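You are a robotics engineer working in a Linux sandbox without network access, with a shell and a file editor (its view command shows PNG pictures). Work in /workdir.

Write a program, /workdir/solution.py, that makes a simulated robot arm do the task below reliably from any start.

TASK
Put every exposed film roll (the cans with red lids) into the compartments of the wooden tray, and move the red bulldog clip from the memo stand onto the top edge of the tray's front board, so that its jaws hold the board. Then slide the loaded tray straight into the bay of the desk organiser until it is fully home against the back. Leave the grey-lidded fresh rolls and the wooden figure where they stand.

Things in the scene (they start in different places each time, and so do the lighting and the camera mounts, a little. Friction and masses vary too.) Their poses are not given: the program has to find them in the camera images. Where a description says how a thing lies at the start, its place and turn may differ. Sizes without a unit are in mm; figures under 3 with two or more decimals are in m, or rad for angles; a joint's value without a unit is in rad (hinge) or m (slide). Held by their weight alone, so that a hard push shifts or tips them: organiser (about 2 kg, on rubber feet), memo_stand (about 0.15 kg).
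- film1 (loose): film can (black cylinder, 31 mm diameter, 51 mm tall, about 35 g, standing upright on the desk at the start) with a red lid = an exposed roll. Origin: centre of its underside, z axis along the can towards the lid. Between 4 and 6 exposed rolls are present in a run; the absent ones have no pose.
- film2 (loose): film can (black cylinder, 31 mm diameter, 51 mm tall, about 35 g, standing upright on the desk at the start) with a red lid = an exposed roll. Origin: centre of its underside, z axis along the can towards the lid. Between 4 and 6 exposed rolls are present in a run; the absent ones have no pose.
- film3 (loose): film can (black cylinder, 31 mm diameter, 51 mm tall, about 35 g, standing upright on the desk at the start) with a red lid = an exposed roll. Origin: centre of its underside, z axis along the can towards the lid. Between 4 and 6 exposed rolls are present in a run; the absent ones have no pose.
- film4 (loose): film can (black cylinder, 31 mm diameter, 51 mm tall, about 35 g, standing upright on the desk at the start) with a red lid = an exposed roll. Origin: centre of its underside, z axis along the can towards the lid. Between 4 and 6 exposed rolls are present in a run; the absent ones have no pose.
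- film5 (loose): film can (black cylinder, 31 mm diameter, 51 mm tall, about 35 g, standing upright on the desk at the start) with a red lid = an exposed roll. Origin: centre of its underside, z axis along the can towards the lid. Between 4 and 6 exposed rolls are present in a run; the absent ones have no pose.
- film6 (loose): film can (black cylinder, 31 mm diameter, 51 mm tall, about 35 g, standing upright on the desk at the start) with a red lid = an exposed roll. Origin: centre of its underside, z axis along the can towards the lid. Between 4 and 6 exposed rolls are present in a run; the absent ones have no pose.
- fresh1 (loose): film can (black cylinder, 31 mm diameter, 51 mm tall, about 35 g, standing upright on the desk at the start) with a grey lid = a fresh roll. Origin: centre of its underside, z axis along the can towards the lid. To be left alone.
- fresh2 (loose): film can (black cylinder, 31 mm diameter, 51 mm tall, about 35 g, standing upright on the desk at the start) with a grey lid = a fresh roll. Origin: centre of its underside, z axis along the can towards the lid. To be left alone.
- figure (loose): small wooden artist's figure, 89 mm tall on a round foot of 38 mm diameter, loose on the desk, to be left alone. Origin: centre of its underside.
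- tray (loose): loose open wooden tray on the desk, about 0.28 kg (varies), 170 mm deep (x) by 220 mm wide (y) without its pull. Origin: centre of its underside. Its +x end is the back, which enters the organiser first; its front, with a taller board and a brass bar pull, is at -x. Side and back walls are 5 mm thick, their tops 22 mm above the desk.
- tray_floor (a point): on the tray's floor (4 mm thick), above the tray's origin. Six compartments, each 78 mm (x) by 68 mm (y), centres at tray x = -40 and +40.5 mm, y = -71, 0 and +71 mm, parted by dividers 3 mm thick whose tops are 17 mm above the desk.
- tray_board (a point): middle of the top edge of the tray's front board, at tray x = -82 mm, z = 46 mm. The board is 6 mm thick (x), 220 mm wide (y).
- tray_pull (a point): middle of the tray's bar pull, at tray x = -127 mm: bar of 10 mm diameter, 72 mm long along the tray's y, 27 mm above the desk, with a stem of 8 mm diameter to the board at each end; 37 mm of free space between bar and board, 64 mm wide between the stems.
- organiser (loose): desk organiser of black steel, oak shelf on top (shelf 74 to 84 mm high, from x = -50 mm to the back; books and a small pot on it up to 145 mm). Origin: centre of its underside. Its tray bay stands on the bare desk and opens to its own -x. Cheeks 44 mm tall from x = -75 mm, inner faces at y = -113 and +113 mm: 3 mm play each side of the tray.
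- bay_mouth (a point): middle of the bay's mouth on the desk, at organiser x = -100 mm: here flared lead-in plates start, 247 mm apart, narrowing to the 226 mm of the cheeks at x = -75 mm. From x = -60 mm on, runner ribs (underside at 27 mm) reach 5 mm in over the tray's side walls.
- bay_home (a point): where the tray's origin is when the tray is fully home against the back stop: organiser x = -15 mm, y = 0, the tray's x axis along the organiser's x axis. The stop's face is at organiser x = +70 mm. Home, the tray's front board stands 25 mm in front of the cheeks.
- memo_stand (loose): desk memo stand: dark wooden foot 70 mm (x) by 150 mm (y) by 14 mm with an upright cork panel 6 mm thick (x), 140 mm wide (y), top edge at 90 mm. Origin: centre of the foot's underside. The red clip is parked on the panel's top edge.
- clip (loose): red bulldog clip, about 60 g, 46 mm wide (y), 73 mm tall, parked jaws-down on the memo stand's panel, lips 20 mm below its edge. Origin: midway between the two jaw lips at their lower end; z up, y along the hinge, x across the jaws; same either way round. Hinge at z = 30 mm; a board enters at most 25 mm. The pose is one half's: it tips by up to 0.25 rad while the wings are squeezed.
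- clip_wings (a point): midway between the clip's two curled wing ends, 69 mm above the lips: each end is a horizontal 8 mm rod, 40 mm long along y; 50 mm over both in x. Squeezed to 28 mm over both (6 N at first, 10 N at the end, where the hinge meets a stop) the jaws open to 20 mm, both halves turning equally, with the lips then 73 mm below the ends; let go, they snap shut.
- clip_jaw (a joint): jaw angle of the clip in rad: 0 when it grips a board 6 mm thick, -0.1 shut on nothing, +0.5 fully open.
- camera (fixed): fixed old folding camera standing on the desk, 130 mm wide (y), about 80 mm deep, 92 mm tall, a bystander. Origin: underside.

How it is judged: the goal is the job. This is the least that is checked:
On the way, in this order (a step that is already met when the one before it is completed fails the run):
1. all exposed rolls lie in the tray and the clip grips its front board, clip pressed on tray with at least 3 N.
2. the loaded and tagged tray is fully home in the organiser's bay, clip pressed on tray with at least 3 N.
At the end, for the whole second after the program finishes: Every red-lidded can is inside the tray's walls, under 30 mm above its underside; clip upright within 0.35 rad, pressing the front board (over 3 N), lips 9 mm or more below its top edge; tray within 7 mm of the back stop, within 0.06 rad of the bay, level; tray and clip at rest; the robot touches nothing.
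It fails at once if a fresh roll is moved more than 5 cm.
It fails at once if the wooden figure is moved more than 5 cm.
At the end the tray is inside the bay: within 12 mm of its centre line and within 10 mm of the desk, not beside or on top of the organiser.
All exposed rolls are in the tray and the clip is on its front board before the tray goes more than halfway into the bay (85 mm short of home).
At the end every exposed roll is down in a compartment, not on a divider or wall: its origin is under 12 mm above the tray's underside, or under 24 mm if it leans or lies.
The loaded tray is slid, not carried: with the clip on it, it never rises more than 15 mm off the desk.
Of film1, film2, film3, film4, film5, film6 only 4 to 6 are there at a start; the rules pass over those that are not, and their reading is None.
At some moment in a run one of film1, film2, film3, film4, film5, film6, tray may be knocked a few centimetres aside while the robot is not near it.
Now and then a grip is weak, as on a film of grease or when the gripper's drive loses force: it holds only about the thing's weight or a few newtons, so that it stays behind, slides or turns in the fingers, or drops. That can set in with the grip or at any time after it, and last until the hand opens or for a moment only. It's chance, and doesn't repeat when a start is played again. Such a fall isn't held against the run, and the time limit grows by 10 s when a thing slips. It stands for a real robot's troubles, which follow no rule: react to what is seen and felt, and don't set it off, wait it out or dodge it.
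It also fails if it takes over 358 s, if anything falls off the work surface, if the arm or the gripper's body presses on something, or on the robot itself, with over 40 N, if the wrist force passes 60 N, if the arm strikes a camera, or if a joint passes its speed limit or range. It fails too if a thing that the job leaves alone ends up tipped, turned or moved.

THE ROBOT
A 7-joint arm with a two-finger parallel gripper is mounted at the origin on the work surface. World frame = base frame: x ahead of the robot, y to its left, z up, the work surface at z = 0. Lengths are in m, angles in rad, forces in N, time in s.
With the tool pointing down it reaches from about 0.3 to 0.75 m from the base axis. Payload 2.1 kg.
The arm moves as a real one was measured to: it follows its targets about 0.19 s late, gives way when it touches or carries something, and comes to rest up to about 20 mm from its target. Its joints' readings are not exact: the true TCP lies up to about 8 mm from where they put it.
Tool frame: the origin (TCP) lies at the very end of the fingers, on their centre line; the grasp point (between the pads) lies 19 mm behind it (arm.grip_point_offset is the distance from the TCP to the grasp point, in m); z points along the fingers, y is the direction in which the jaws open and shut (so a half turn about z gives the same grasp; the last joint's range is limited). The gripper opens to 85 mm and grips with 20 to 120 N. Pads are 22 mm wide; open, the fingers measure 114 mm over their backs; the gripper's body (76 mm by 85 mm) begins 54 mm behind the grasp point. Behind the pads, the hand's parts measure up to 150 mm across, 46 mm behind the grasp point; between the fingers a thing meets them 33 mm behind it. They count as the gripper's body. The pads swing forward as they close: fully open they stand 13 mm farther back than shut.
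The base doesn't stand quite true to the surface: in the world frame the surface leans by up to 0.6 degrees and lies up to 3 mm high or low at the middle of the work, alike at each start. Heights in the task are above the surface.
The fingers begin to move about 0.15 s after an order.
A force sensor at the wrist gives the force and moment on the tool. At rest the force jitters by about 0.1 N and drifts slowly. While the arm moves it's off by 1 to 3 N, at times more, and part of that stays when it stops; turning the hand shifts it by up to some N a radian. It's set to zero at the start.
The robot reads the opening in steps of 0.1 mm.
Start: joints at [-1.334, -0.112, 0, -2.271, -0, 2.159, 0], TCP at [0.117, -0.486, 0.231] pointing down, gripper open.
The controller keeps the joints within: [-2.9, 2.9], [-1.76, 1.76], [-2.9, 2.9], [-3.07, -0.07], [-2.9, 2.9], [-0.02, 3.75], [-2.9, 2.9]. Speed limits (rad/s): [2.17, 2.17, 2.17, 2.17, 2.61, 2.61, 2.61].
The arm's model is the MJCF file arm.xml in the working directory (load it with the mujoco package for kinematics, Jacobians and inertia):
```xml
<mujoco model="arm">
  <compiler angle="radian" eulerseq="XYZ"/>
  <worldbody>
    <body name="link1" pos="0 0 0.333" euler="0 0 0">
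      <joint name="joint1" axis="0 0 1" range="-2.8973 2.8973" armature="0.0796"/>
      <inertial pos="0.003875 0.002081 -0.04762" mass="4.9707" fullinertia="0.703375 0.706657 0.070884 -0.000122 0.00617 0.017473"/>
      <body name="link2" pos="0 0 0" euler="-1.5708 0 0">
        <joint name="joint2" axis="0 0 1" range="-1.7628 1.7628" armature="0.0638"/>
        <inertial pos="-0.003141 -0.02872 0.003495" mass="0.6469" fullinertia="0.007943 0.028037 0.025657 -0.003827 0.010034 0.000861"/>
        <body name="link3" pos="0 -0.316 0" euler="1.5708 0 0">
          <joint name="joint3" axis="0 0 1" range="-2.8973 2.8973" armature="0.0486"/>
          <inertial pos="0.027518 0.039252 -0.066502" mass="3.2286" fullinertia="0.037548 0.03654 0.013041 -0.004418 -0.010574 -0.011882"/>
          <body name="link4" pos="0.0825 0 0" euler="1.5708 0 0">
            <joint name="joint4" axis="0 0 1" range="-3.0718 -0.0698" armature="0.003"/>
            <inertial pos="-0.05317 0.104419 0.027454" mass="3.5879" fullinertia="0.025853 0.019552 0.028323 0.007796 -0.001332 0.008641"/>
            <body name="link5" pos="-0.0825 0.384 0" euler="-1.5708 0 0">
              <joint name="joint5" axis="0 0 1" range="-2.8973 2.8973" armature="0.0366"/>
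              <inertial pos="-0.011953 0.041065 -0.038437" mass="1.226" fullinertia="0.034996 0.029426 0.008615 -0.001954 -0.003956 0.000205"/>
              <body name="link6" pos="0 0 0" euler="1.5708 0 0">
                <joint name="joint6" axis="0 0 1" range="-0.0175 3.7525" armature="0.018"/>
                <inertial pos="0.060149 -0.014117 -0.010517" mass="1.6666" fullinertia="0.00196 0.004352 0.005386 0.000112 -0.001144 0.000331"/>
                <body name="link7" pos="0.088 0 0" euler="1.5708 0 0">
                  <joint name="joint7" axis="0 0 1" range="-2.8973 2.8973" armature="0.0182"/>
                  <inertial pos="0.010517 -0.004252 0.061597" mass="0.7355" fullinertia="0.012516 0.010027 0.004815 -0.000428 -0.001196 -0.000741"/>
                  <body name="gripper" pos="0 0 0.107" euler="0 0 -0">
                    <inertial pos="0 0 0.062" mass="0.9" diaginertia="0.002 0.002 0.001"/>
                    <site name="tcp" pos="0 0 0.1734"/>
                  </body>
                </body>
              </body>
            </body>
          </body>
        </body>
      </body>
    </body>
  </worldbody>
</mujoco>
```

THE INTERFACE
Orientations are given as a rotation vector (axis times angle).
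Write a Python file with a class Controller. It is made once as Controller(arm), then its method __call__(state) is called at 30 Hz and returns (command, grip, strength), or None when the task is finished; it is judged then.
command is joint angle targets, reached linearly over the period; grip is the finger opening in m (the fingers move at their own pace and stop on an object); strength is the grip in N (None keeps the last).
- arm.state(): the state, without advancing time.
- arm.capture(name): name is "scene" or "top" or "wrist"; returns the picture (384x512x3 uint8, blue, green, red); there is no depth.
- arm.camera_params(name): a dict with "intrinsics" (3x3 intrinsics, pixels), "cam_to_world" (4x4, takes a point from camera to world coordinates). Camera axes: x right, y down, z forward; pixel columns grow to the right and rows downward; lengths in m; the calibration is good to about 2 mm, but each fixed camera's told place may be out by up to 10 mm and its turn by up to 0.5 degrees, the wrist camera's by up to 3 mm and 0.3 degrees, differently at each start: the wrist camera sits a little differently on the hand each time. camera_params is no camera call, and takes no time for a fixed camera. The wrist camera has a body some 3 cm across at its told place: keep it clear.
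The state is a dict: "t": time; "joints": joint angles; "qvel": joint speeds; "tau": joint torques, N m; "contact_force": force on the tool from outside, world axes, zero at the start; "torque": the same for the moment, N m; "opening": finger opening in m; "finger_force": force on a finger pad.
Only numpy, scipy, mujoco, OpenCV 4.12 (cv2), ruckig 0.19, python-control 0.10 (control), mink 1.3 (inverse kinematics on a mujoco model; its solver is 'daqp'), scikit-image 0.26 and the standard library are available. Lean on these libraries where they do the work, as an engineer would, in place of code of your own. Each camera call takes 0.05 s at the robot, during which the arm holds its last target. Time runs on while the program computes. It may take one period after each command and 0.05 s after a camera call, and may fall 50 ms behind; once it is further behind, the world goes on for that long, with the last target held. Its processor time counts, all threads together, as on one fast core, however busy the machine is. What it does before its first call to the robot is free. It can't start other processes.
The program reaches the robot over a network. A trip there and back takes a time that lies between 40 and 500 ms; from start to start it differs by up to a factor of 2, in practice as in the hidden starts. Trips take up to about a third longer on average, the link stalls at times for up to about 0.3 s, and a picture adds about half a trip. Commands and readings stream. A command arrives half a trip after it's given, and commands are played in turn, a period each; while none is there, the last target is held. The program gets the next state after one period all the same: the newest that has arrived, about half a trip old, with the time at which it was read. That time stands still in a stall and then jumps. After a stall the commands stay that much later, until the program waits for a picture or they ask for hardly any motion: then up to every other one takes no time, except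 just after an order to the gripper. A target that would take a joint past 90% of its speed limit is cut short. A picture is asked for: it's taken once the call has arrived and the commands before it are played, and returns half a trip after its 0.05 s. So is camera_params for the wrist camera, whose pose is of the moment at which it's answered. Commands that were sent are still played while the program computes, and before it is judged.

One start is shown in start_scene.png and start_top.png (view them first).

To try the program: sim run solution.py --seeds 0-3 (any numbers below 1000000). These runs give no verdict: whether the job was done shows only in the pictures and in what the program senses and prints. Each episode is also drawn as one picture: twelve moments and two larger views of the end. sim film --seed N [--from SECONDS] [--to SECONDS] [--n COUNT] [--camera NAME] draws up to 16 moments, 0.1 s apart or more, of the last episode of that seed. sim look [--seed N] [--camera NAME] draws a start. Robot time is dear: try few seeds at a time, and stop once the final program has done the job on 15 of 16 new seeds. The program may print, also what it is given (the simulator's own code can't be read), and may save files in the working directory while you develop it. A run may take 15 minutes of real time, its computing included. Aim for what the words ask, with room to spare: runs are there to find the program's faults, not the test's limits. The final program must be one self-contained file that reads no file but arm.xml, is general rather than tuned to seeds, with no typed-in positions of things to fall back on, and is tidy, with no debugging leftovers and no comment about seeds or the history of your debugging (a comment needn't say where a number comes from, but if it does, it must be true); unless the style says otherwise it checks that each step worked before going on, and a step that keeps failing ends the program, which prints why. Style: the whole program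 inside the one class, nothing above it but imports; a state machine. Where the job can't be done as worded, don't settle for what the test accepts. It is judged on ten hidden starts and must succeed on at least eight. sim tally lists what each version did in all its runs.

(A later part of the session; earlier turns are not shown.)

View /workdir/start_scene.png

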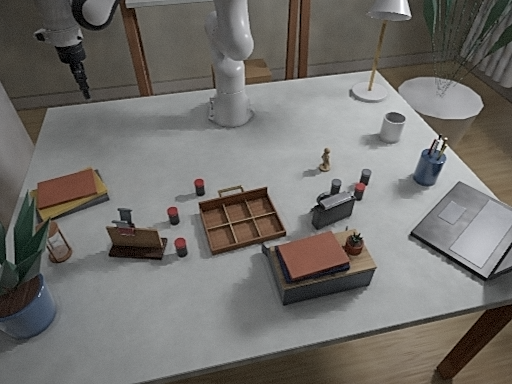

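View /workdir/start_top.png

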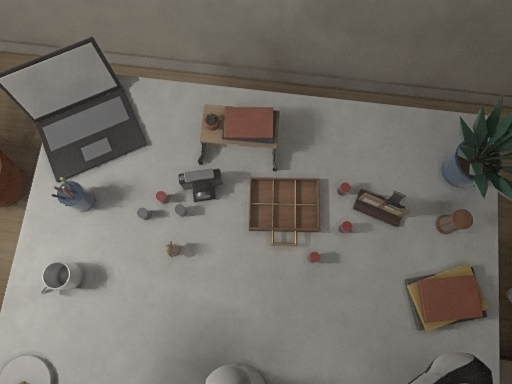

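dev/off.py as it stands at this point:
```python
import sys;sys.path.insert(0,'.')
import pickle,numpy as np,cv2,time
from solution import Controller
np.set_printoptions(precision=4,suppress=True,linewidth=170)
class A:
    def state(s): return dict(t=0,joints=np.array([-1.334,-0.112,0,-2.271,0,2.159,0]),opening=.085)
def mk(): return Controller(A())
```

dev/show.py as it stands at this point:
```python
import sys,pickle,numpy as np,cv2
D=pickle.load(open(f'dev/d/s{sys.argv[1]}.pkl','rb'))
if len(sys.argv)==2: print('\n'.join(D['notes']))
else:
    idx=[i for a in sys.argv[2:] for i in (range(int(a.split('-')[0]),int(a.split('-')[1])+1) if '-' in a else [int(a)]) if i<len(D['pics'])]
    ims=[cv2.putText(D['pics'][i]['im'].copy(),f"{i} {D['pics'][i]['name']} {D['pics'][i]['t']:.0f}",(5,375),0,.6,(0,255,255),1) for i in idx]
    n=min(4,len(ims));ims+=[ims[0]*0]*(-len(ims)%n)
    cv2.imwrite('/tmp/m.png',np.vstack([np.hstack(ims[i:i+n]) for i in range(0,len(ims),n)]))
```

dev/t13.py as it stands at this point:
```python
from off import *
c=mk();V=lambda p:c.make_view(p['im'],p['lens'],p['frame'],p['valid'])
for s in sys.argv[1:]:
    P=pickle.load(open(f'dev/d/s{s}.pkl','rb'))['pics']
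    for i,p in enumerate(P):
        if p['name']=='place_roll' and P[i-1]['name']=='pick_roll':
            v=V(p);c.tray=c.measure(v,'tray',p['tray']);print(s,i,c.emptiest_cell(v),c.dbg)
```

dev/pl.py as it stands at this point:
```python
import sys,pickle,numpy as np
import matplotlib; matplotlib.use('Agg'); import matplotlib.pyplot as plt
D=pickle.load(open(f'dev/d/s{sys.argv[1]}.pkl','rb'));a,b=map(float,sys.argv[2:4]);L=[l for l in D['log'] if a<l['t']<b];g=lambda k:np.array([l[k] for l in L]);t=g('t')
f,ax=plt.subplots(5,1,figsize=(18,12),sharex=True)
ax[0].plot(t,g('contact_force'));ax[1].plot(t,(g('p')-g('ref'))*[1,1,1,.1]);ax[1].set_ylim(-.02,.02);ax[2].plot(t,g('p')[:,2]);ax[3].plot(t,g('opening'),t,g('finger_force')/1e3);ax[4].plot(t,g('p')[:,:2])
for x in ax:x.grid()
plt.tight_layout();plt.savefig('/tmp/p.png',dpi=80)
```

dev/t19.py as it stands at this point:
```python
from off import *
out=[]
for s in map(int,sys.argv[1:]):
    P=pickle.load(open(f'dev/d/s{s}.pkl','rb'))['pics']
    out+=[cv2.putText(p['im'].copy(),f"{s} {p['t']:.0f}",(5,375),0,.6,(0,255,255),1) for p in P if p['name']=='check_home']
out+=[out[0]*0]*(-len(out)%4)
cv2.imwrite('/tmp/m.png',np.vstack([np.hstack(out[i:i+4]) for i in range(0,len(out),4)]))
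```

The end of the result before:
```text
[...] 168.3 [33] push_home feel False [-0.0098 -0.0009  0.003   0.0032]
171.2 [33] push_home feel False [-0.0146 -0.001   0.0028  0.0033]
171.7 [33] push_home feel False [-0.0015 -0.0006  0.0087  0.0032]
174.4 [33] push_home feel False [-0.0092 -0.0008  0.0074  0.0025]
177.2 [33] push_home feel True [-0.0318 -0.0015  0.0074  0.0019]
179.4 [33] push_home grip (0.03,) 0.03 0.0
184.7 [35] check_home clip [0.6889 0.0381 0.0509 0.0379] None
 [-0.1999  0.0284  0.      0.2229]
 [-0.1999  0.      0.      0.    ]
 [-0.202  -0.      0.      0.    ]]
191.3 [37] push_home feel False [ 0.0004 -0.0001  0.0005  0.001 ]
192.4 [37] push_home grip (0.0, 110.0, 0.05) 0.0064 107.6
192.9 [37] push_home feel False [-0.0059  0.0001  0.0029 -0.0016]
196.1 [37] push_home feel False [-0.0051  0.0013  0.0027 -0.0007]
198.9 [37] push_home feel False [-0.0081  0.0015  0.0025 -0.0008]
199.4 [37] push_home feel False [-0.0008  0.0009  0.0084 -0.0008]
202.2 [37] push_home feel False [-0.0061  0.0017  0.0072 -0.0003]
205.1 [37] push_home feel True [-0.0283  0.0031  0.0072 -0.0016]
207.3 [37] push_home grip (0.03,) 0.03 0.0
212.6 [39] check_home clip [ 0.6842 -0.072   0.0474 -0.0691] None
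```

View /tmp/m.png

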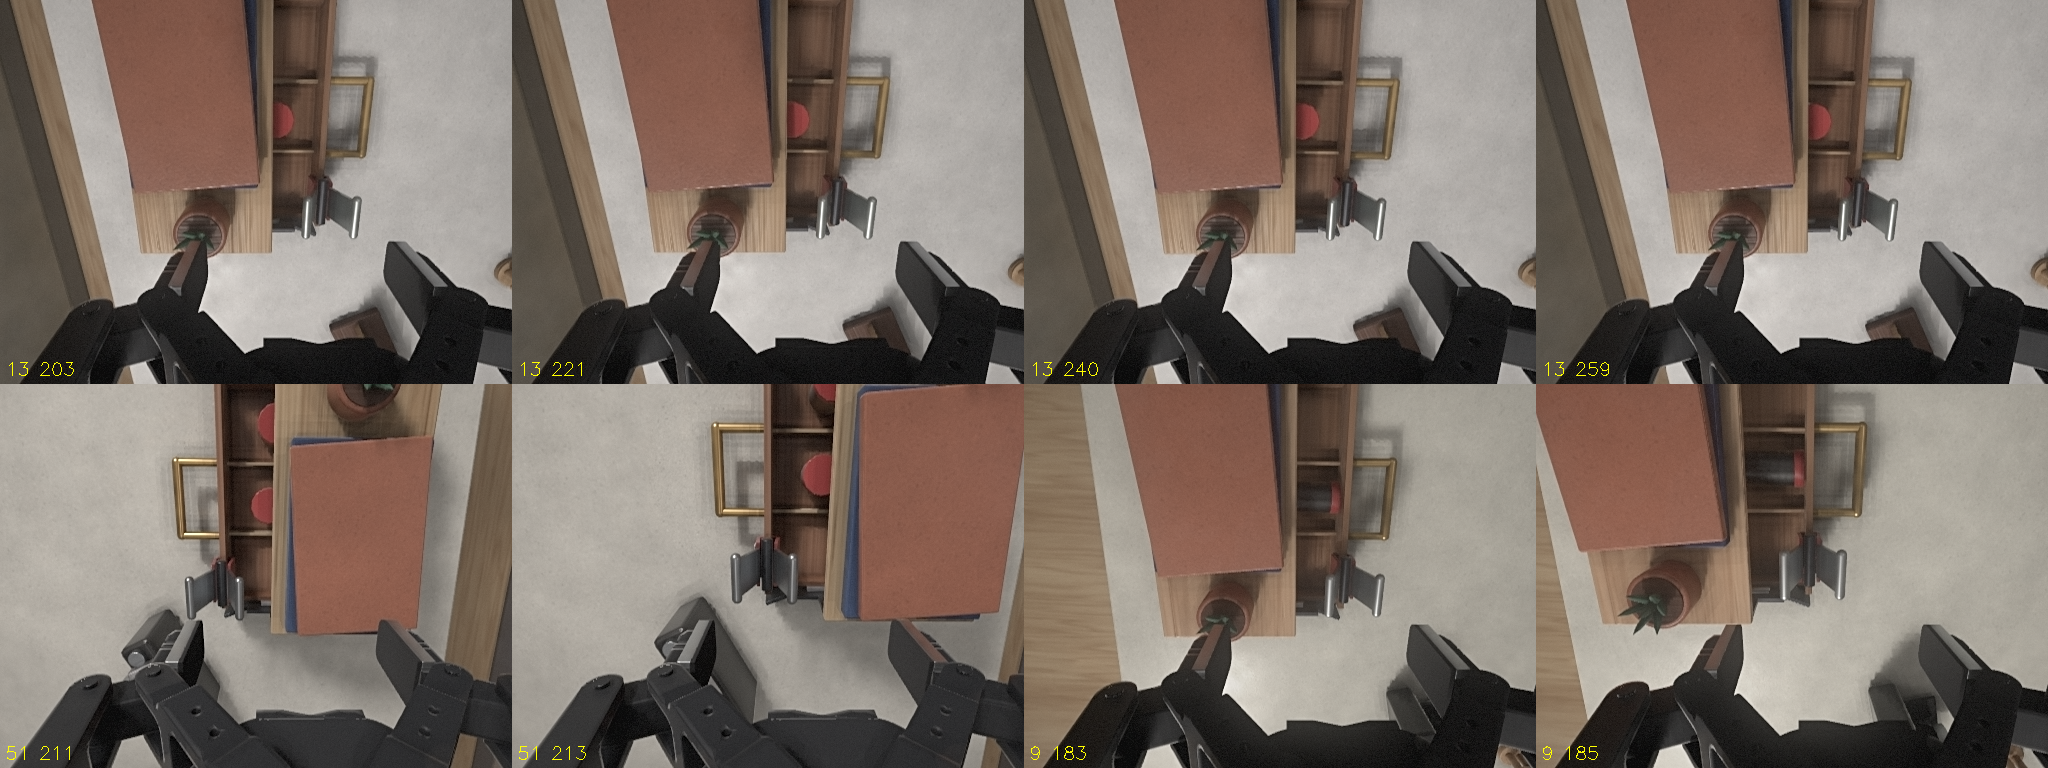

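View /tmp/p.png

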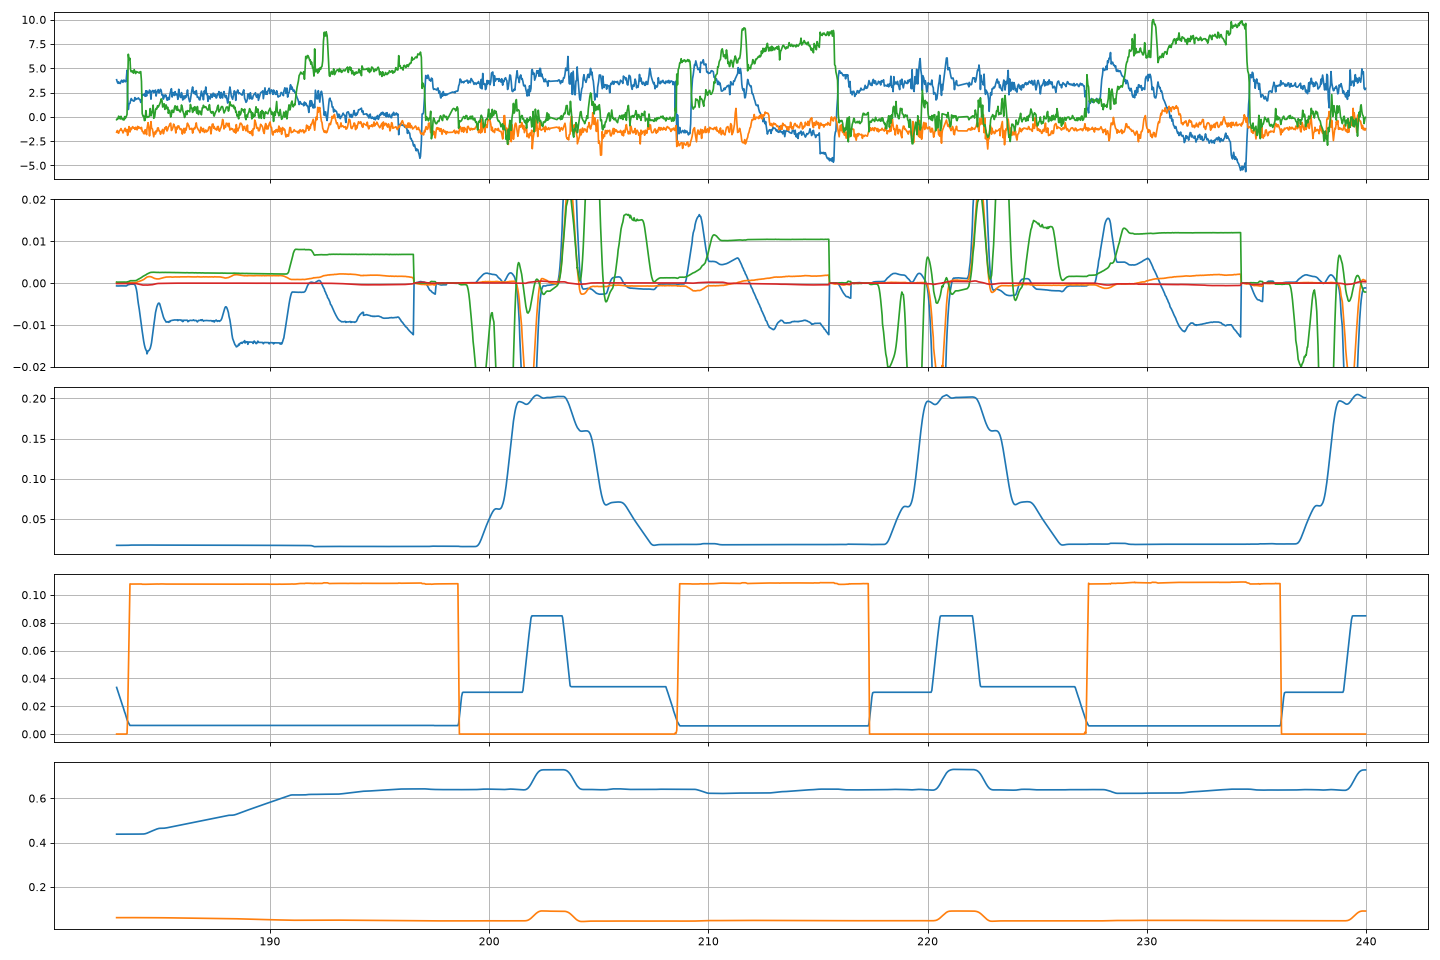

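```bash
cd /workdir && cat > dev/t20.py <<'EOF'
from off import *
import matplotlib; matplotlib.use('Agg'); import matplotlib.pyplot as plt
c=mk();V=lambda p:c.make_view(p['im'],p['lens'],p['frame'],p['valid']);out=[]
f,ax=plt.subplots(3,3,figsize=(18,12));ax=ax.ravel()
for a,s in zip(ax,(5,6,7,10,14,36,13,51,9)):
    D=pickle.load(open(f'dev/d/s{s}.pkl','rb'));org=D['pics'][-1]['org'];L=[l for l in D['log'] if l['name']=='push_home' and l['opening']<.012]
    T=np.array([l['t'] for l in L]);cut=[0,*(np.nonzero(np.diff(T)>1)[0]+1),len(L)]
    for i,j in list(zip(cut,cut[1:]))[:2]:
        M=L[i:j];x=np.array([c.relative(org,l['p'])[0]+.142 for l in M])*1e3;F=np.array([l['contact_force'][0] for l in M]);Z=np.array([l['contact_force'][2] for l in M])
        k=x>-16;a.plot(x[k],F[k],'.-');a.plot(x[k],Z[k],'-',lw=.5)
    a.set_title(s);a.grid();a.set_xlim(-16,4)
plt.tight_layout();plt.savefig('/tmp/p.png',dpi=80)
for s in (0,1,2,3,4,900):
    P=pickle.load(open(f'dev/d/s{s}.pkl','rb'))['pics'];print(s,[(i,p['name'],round(p['frame'][2,3],2)) for i,p in enumerate(P)][-12:])
EOF
python dev/t20.py; ls dev
```

View /tmp/p.png

```text
0 [(27, 'place_roll', np.float64(0.37)), (28, 'count_rolls', np.float64(1.22)), (29, 'count_rolls', np.float64(0.37)), (30, 'pick_clip', np.float64(0.38)), (31, 'pick_clip', np.float64(0.33)), (32, 'place_clip', np.float64(0.34)), (33, 'place_clip', np.float64(0.3)), (34, 'check_clip', np.float64(0.31)), (35, 'check_lane', np.float64(0.38)), (36, 'check_lane', np.float64(0.37)), (37, 'check_home', np.float64(0.38)), (38, 'check_home', np.float64(0.33))]
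1 [(31, 'place_clip', np.float64(0.34)), (32, 'place_clip', np.float64(0.31)), (33, 'check_clip', np.float64(0.31)), (34, 'check_lane', np.float64(0.38)), (35, 'check_lane', np.float64(0.37)), (36, 'line_up', np.float64(0.42)), (37, 'line_up', np.float64(0.42)), (38, 'line_up', np.float64(0.37)), (39, 'check_lane', np.float64(0.38)), (40, 'check_lane', np.float64(0.37)), (41, 'check_home', np.float64(0.38)), (42, 'check_home', np.float64(0.31))]
2 [(32, 'check_clip', np.float64(0.31)), (33, 'check_lane', np.float64(0.38)), (34, 'check_lane', np.float64(0.37)), (35, 'line_up', np.float64(0.42)), (36, 'line_up', np.float64(0.42)), (37, 'line_up', np.float64(0.37)), (38, 'check_lane', np.float64(0.38)), (39, 'check_lane', np.float64(0.37)), (40, 'check_home', np.float64(0.38)), (41, 'check_home', np.float64(0.38)), (42, 'check_home', np.float64(0.38)), (43, 'check_home', np.float64(0.38))]
3 [(32, 'check_clip', np.float64(0.31)), (33, 'check_lane', np.float64(0.38)), (34, 'check_lane', np.float64(0.37)), (35, 'line_up', np.float64(0.42)), (36, 'line_up', np.float64(0.42)), (37, 'line_up', np.float64(0.37)), (38, 'check_lane', np.float64(0.38)), (39, 'check_lane', np.float64(0.37)), (40, 'check_home', np.float64(0.38)), (41, 'check_home', np.float64(0.38)), (42, 'check_home', np.float64(0.38)), (43, 'check_home', np.float64(0.38))]
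4 [(38, 'check_clip', np.float64(0.31)), (39, 'check_lane', np.float64(0.38)), (40, 'check_lane', np.float64(0.37)), (41, 'line_up', np.float64(0.42)), (42, 'line_up', np.float64(0.42)), (43, 'line_up', np.float64(0.37)), (44, 'check_lane', np.float64(0.38)), (45, 'check_lane', np.float64(0.37)), (46, 'check_home', np.float64(0.38)), (47, 'check_home', np.float64(0.38)), (48, 'check_home', np.float64(0.38)), (49, 'check_home', np.float64(0.38))]
900 [(0, 'calibrate', np.float64(0.37)), (1, 'survey', np.float64(1.22)), (2, 'survey', np.float64(0.37)), (3, 'survey', np.float64(0.38)), (4, 'survey', np.float64(0.38)), (5, 'find_roll', np.float64(0.27)), (6, 'check_home', np.float64(0.38)), (7, 'check_home', np.float64(0.89)), (8, 'check_home', np.float64(0.31))]
a1.py
a2.py
a3.py
a4.py
c1.py
c2.py
d
drop.py
ed.py
go.sh
last.txt
lsim.py
mis.py
off.py
p2_tail.py
pl.py
probe1.py
probe2.py
run.py
servo.py
show.py
t1.py
t10.py
t11.py
t12.py
t13.py
t14.py
t15.py
t16.py
t17.py
t18.py
t19.py
t2.py
t20.py
t3.py
t4.py
t5.py
t6.py
t7.py
t8.py
t9.py
tail.py
top
x1.py
x2.py
x3.py
```

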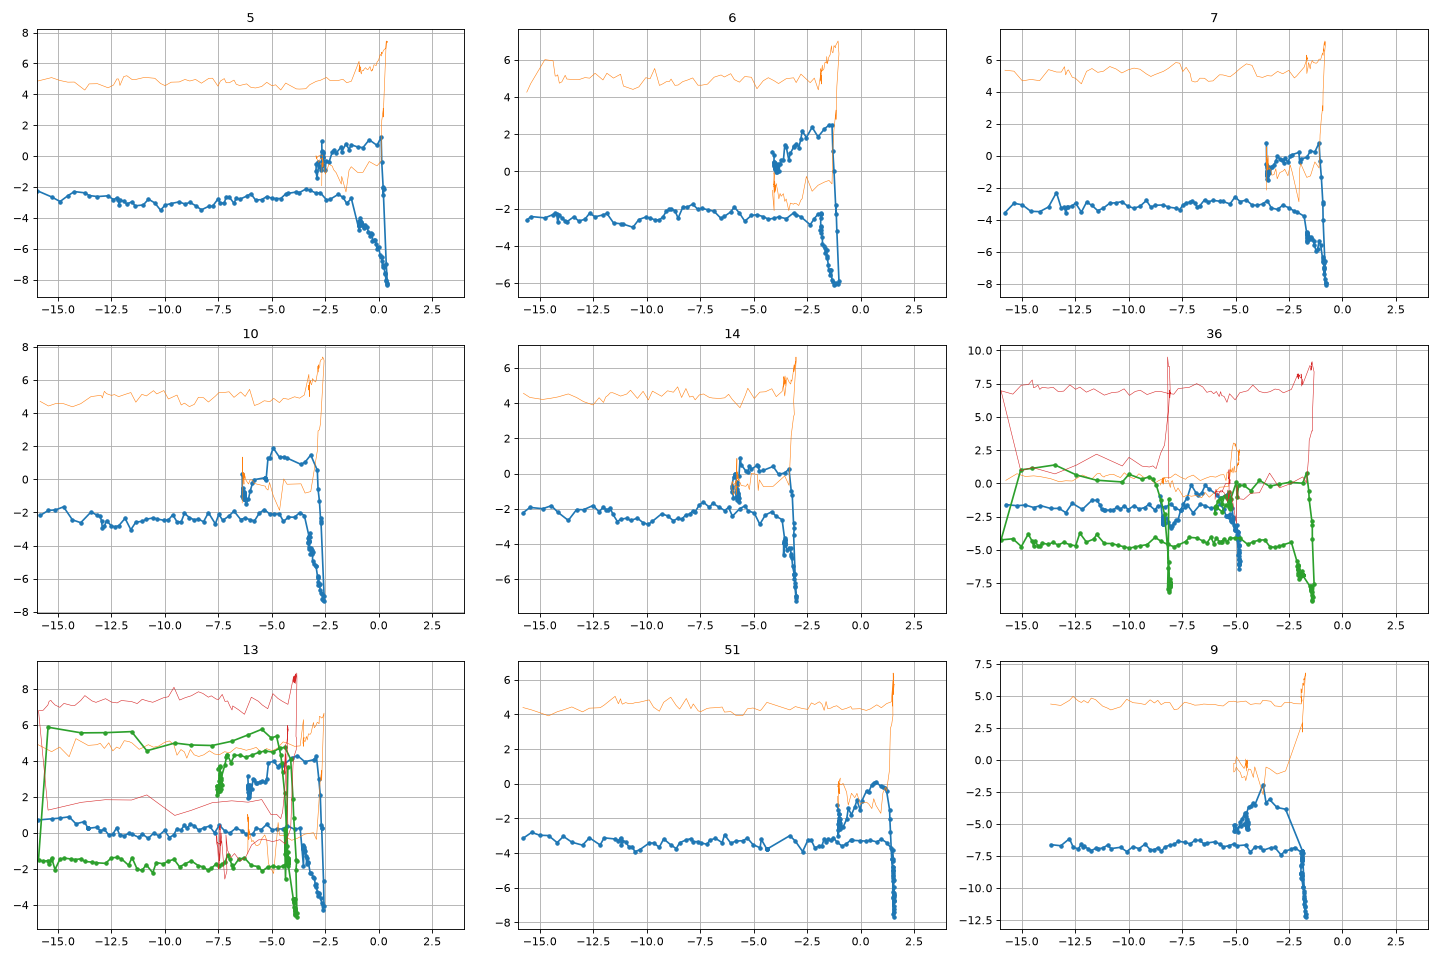

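```bash
cd /workdir && cat > dev/t21.py <<'EOF'
from off import *
c=mk();V=lambda p:c.make_view(p['im'],p['lens'],p['frame'],p['valid']);out=[]
for s,i in ((0,37),(1,41),(2,40),(3,40),(4,46),(900,6),(7,41),(36,38),(36,39),(13,37),(13,38),(13,39),(51,38),(51,39),(9,34),(9,35),(7,42),(0,38)):
    p=pickle.load(open(f'dev/d/s{s}.pkl','rb'))['pics'][i];v=V(p);o=p['org']
    if s<5: 
        o=c.measure(v,'organiser',o);o=c.measure(v,'organiser',o)
    pts=c.to_world(o,np.array([[(x,y,.045) for y in np.linspace(.135,-.135,900)] for x in np.linspace(-.115,-.07,150)]).reshape(-1,3))
    u=c.project(v,pts).astype(np.float32).reshape(150,-1,2);im=cv2.remap(p['im'],u[...,0],u[...,1],cv2.INTER_CUBIC)
    im=np.uint8(255*(im/255)**.7);im[50,::8]=(0,255,0);im[70,::8]=(0,255,0);cv2.putText(im,f"{s}/{i}",(400,20),0,.7,(255,255,0));out.append(im)
cv2.imwrite('/tmp/m.png',np.hstack([np.vstack(out[:9]),np.vstack(out[9:])]))
EOF
python dev/t21.py; cat dev/x3.py | head -70
```

View /tmp/m.png

```text

_B2=Controller
class Controller(_B2):
    pitch=0.
    def solve_ik(self):
        turn = mink.SO3.from_z_radians(self.ref[3]) @ mink.SO3.from_y_radians(-self.pitch) @ mink.SO3.from_x_radians(np.pi)
        self.tool_task.set_target(mink.SE3.from_rotation_and_translation(turn, self.ref[:3]))
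        self.config.update(self.q_ref)
        for _ in range(2): self.config.integrate_inplace(mink.solve_ik(self.config, [self.tool_task, self.elbow_task], 1.0, "daqp", 1e-6), 1.0)
        return self.config.q.copy()
    def tilt(s,p):
        a=s.pitch
        for u in np.linspace(0,1,75): s.pitch=a+(p-a)*(3*u*u-2*u**3); yield
    def find_roll(s):
        s.clip_side=-1
        v=yield from s.look_from(s.compose(s.organiser,(-.13,.05,.13,0)))
        yield from s.move(s.compose(s.organiser,(-.2,0,.17,0)))
        return 'push_home'
    def check_home(s):
        s.grip=s.OPEN
        v=yield from s.look_at_organiser(False); s.measure(v,'tray front',s.tray)
        yield from s.move(s.compose(s.organiser,(-.25,0,.17,0)))
        yield from s.picture('scene')
        yield from s.look_from(s.compose(s.organiser,(-.09,-.1,.17,-1.57)))


    def release_pull(s):
        h=s.ref.copy()
        def go(dx,dz,p):
            a=s.pitch;r=s.ref.copy();g=h+np.r_[s.to_world((0,0,0,s.organiser[3]),(dx,0,dz)),0]
            for u in np.linspace(0,1,25): s.pitch=a+(p-a)*u; s.ref=r+(g-r)*u; yield
            yield from s.wait(.7)
            R=s.tool_frame(s.state['joints'])[:3,2]
            s.note('wiggle',dx,dz,p,s.relative(s.organiser,s.hand_pose()),s.force(8),np.array(s.state['torque']),round(R[0],3))
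        s.solve_ik=s.ik2
        for dz,p in [(-.003,0),(-.005,.02),(-.005,.04),(-.006,.06),(-.008,.09)]:
            yield from go(-.004,dz,p); yield from go(.013,dz,p)
        yield from go(.008,0,0)
        yield from super().release_pull()
    def ik2(self):
        turn = mink.SO3.from_z_radians(self.organiser[3]) @ mink.SO3.from_y_radians(-self.pitch) @ mink.SO3.from_z_radians(self.ref[3]-self.organiser[3]) @ mink.SO3.from_x_radians(np.pi)
        self.tool_task.set_target(mink.SE3.from_rotation_and_translation(turn, self.ref[:3]))
        self.config.update(self.q_ref)
        for _ in range(2): self.config.integrate_inplace(mink.solve_ik(self.config, [self.tool_task, self.elbow_task], 1.0, "daqp", 1e-6), 1.0)
        return self.config.q.copy()
```

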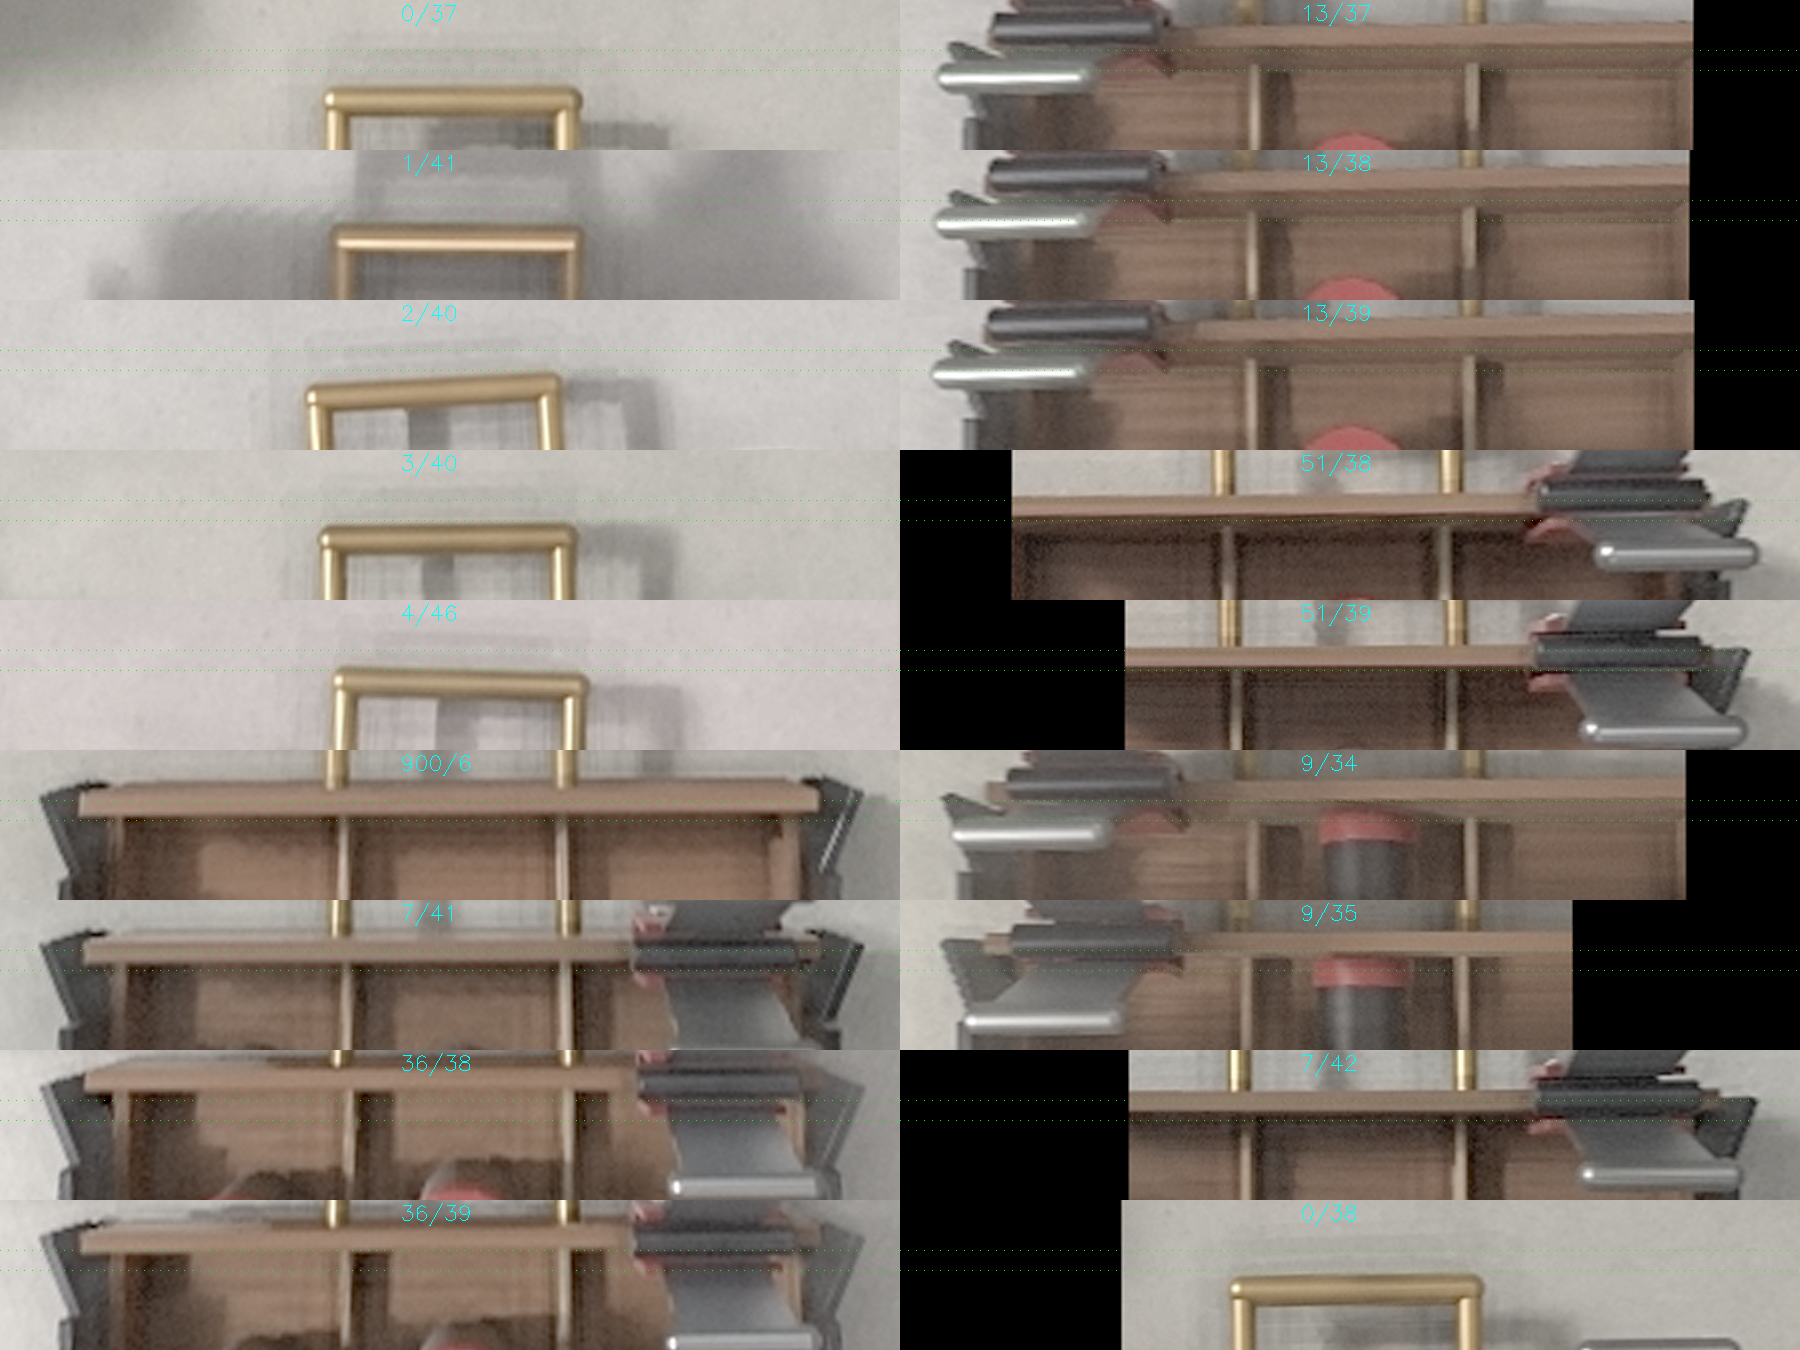

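```bash
cd /workdir && cat > dev/t22.py <<'EOF'
from off import *
from scipy.spatial.transform import Rotation as Ro
c=mk()
for s in (5,6,7,10,14,36,13,51,9):
    D=pickle.load(open(f'dev/d/s{s}.pkl','rb'));p=D['pics'][-1];org=p['org'];A=[l for l in D['log'] if l['name']=='push_home']
    idx=[i for i,l in enumerate(A) if l['opening']<.012];cut=[0,*(np.nonzero(np.diff(idx)>1)[0]+1),len(idx)]
    Rz=Ro.from_euler('z',org[3]).as_matrix()
    for i,j in list(zip(cut,cut[1:]))[:3]:
        M=A[idx[i]:idx[j-1]];fr=A[idx[i]-35:idx[i]-22];g=lambda L,k:np.mean([l[k] for l in L],0)
        x=np.array([c.relative(org,l['p'])[0]+.142 for l in M])*1e3;k=int(np.argmax(x));W=M[k-50:k-35]
        z=lambda L:Rz.T@c.tool_frame(g(L,'joints'))[:3,2]
        print(s,p['side'],'F',(Rz.T@(g(W,'contact_force')-g(fr,'contact_force'))).round(1),'T',(Rz.T@(g(W,'torque')-g(fr,'torque'))).round(2),'axis',z(fr)[:2].round(3),z(W)[:2].round(3),'y,yaw',(1e3*(c.relative(org,g(W,'p'))-[0,0,0,p['side']*np.pi/2])[[1,2,3]]).round(1))
EOF
python dev/t22.py; python dev/show.py 900 5 7 8
```

View /tmp/m.png

```text
5 -1 F [-4.1  0.1  4.9] T [0.08 1.57 0.02] axis [-0.003 -0.   ] [ 0.152 -0.005] y,yaw [ 0.3 13.6  1.8]
6 -1 F [-3.3  0.1  5.5] T [-0.03  1.47 -0.01] axis [-0.002 -0.   ] [0.149 0.002] y,yaw [ 1.3 13.7 -4.4]
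7 -1 F [-3.  -0.1  5.5] T [-0.01  1.37 -0.05] axis [-0.002 -0.   ] [0.15  0.001] y,yaw [ 1.2 13.9 -5.3]
10 -1 F [-2.5  0.   4.6] T [0.02 1.32 0.02] axis [-0.002  0.   ] [ 0.15  -0.002] y,yaw [ 0.6 14.   0.9]
14 1 F [-2.  -0.1  4.7] T [-0.01  1.17 -0.03] axis [-0.003  0.001] [0.151 0.002] y,yaw [-0.3 13.5  0.6]
36 -1 F [-1.2  0.3  0.2] T [0.04 0.72 0.  ] axis [-0.003 -0.   ] [ 0.152 -0.   ] y,yaw [ 0.5  7.3 -3.8]
36 -1 F [-3.7 -0.   6.7] T [ 0.07  1.66 -0.06] axis [-0.003 -0.   ] [ 0.183 -0.002] y,yaw [ 0.8 15.  -4.8]
36 -1 F [-4.5  0.2  8.7] T [ 0.11  1.98 -0.08] axis [-0.002 -0.   ] [0.221 0.   ] y,yaw [ 1.3 15.9 -5.6]
13 1 F [-3.3 -0.   4.7] T [ 0.01  1.33 -0.06] axis [-0.003 -0.   ] [ 0.149 -0.001] y,yaw [ 1.1 12.7 -3.8]
13 1 F [-5.4  0.1  7.8] T [ 0.07  1.95 -0.07] axis [-0.002 -0.001] [ 0.177 -0.001] y,yaw [ 1.  15.1 -3.9]
13 1 F [-5.8 -0.2  8.6] T [ 0.07  2.04 -0.09] axis [-0.002 -0.   ] [ 0.202 -0.   ] y,yaw [ 1.3 15.5 -5.7]
51 -1 F [-2.9 -0.3  4.6] T [-0.01  1.26  0.  ] axis [-0.001 -0.   ] [0.153 0.002] y,yaw [ 1.3 14.2 -1.5]
9 1 F [-2.7  0.1  4.5] T [0.04 1.19 0.01] axis [-0.003  0.001] [0.151 0.001] y,yaw [-0.3 14.5  2.2]
```

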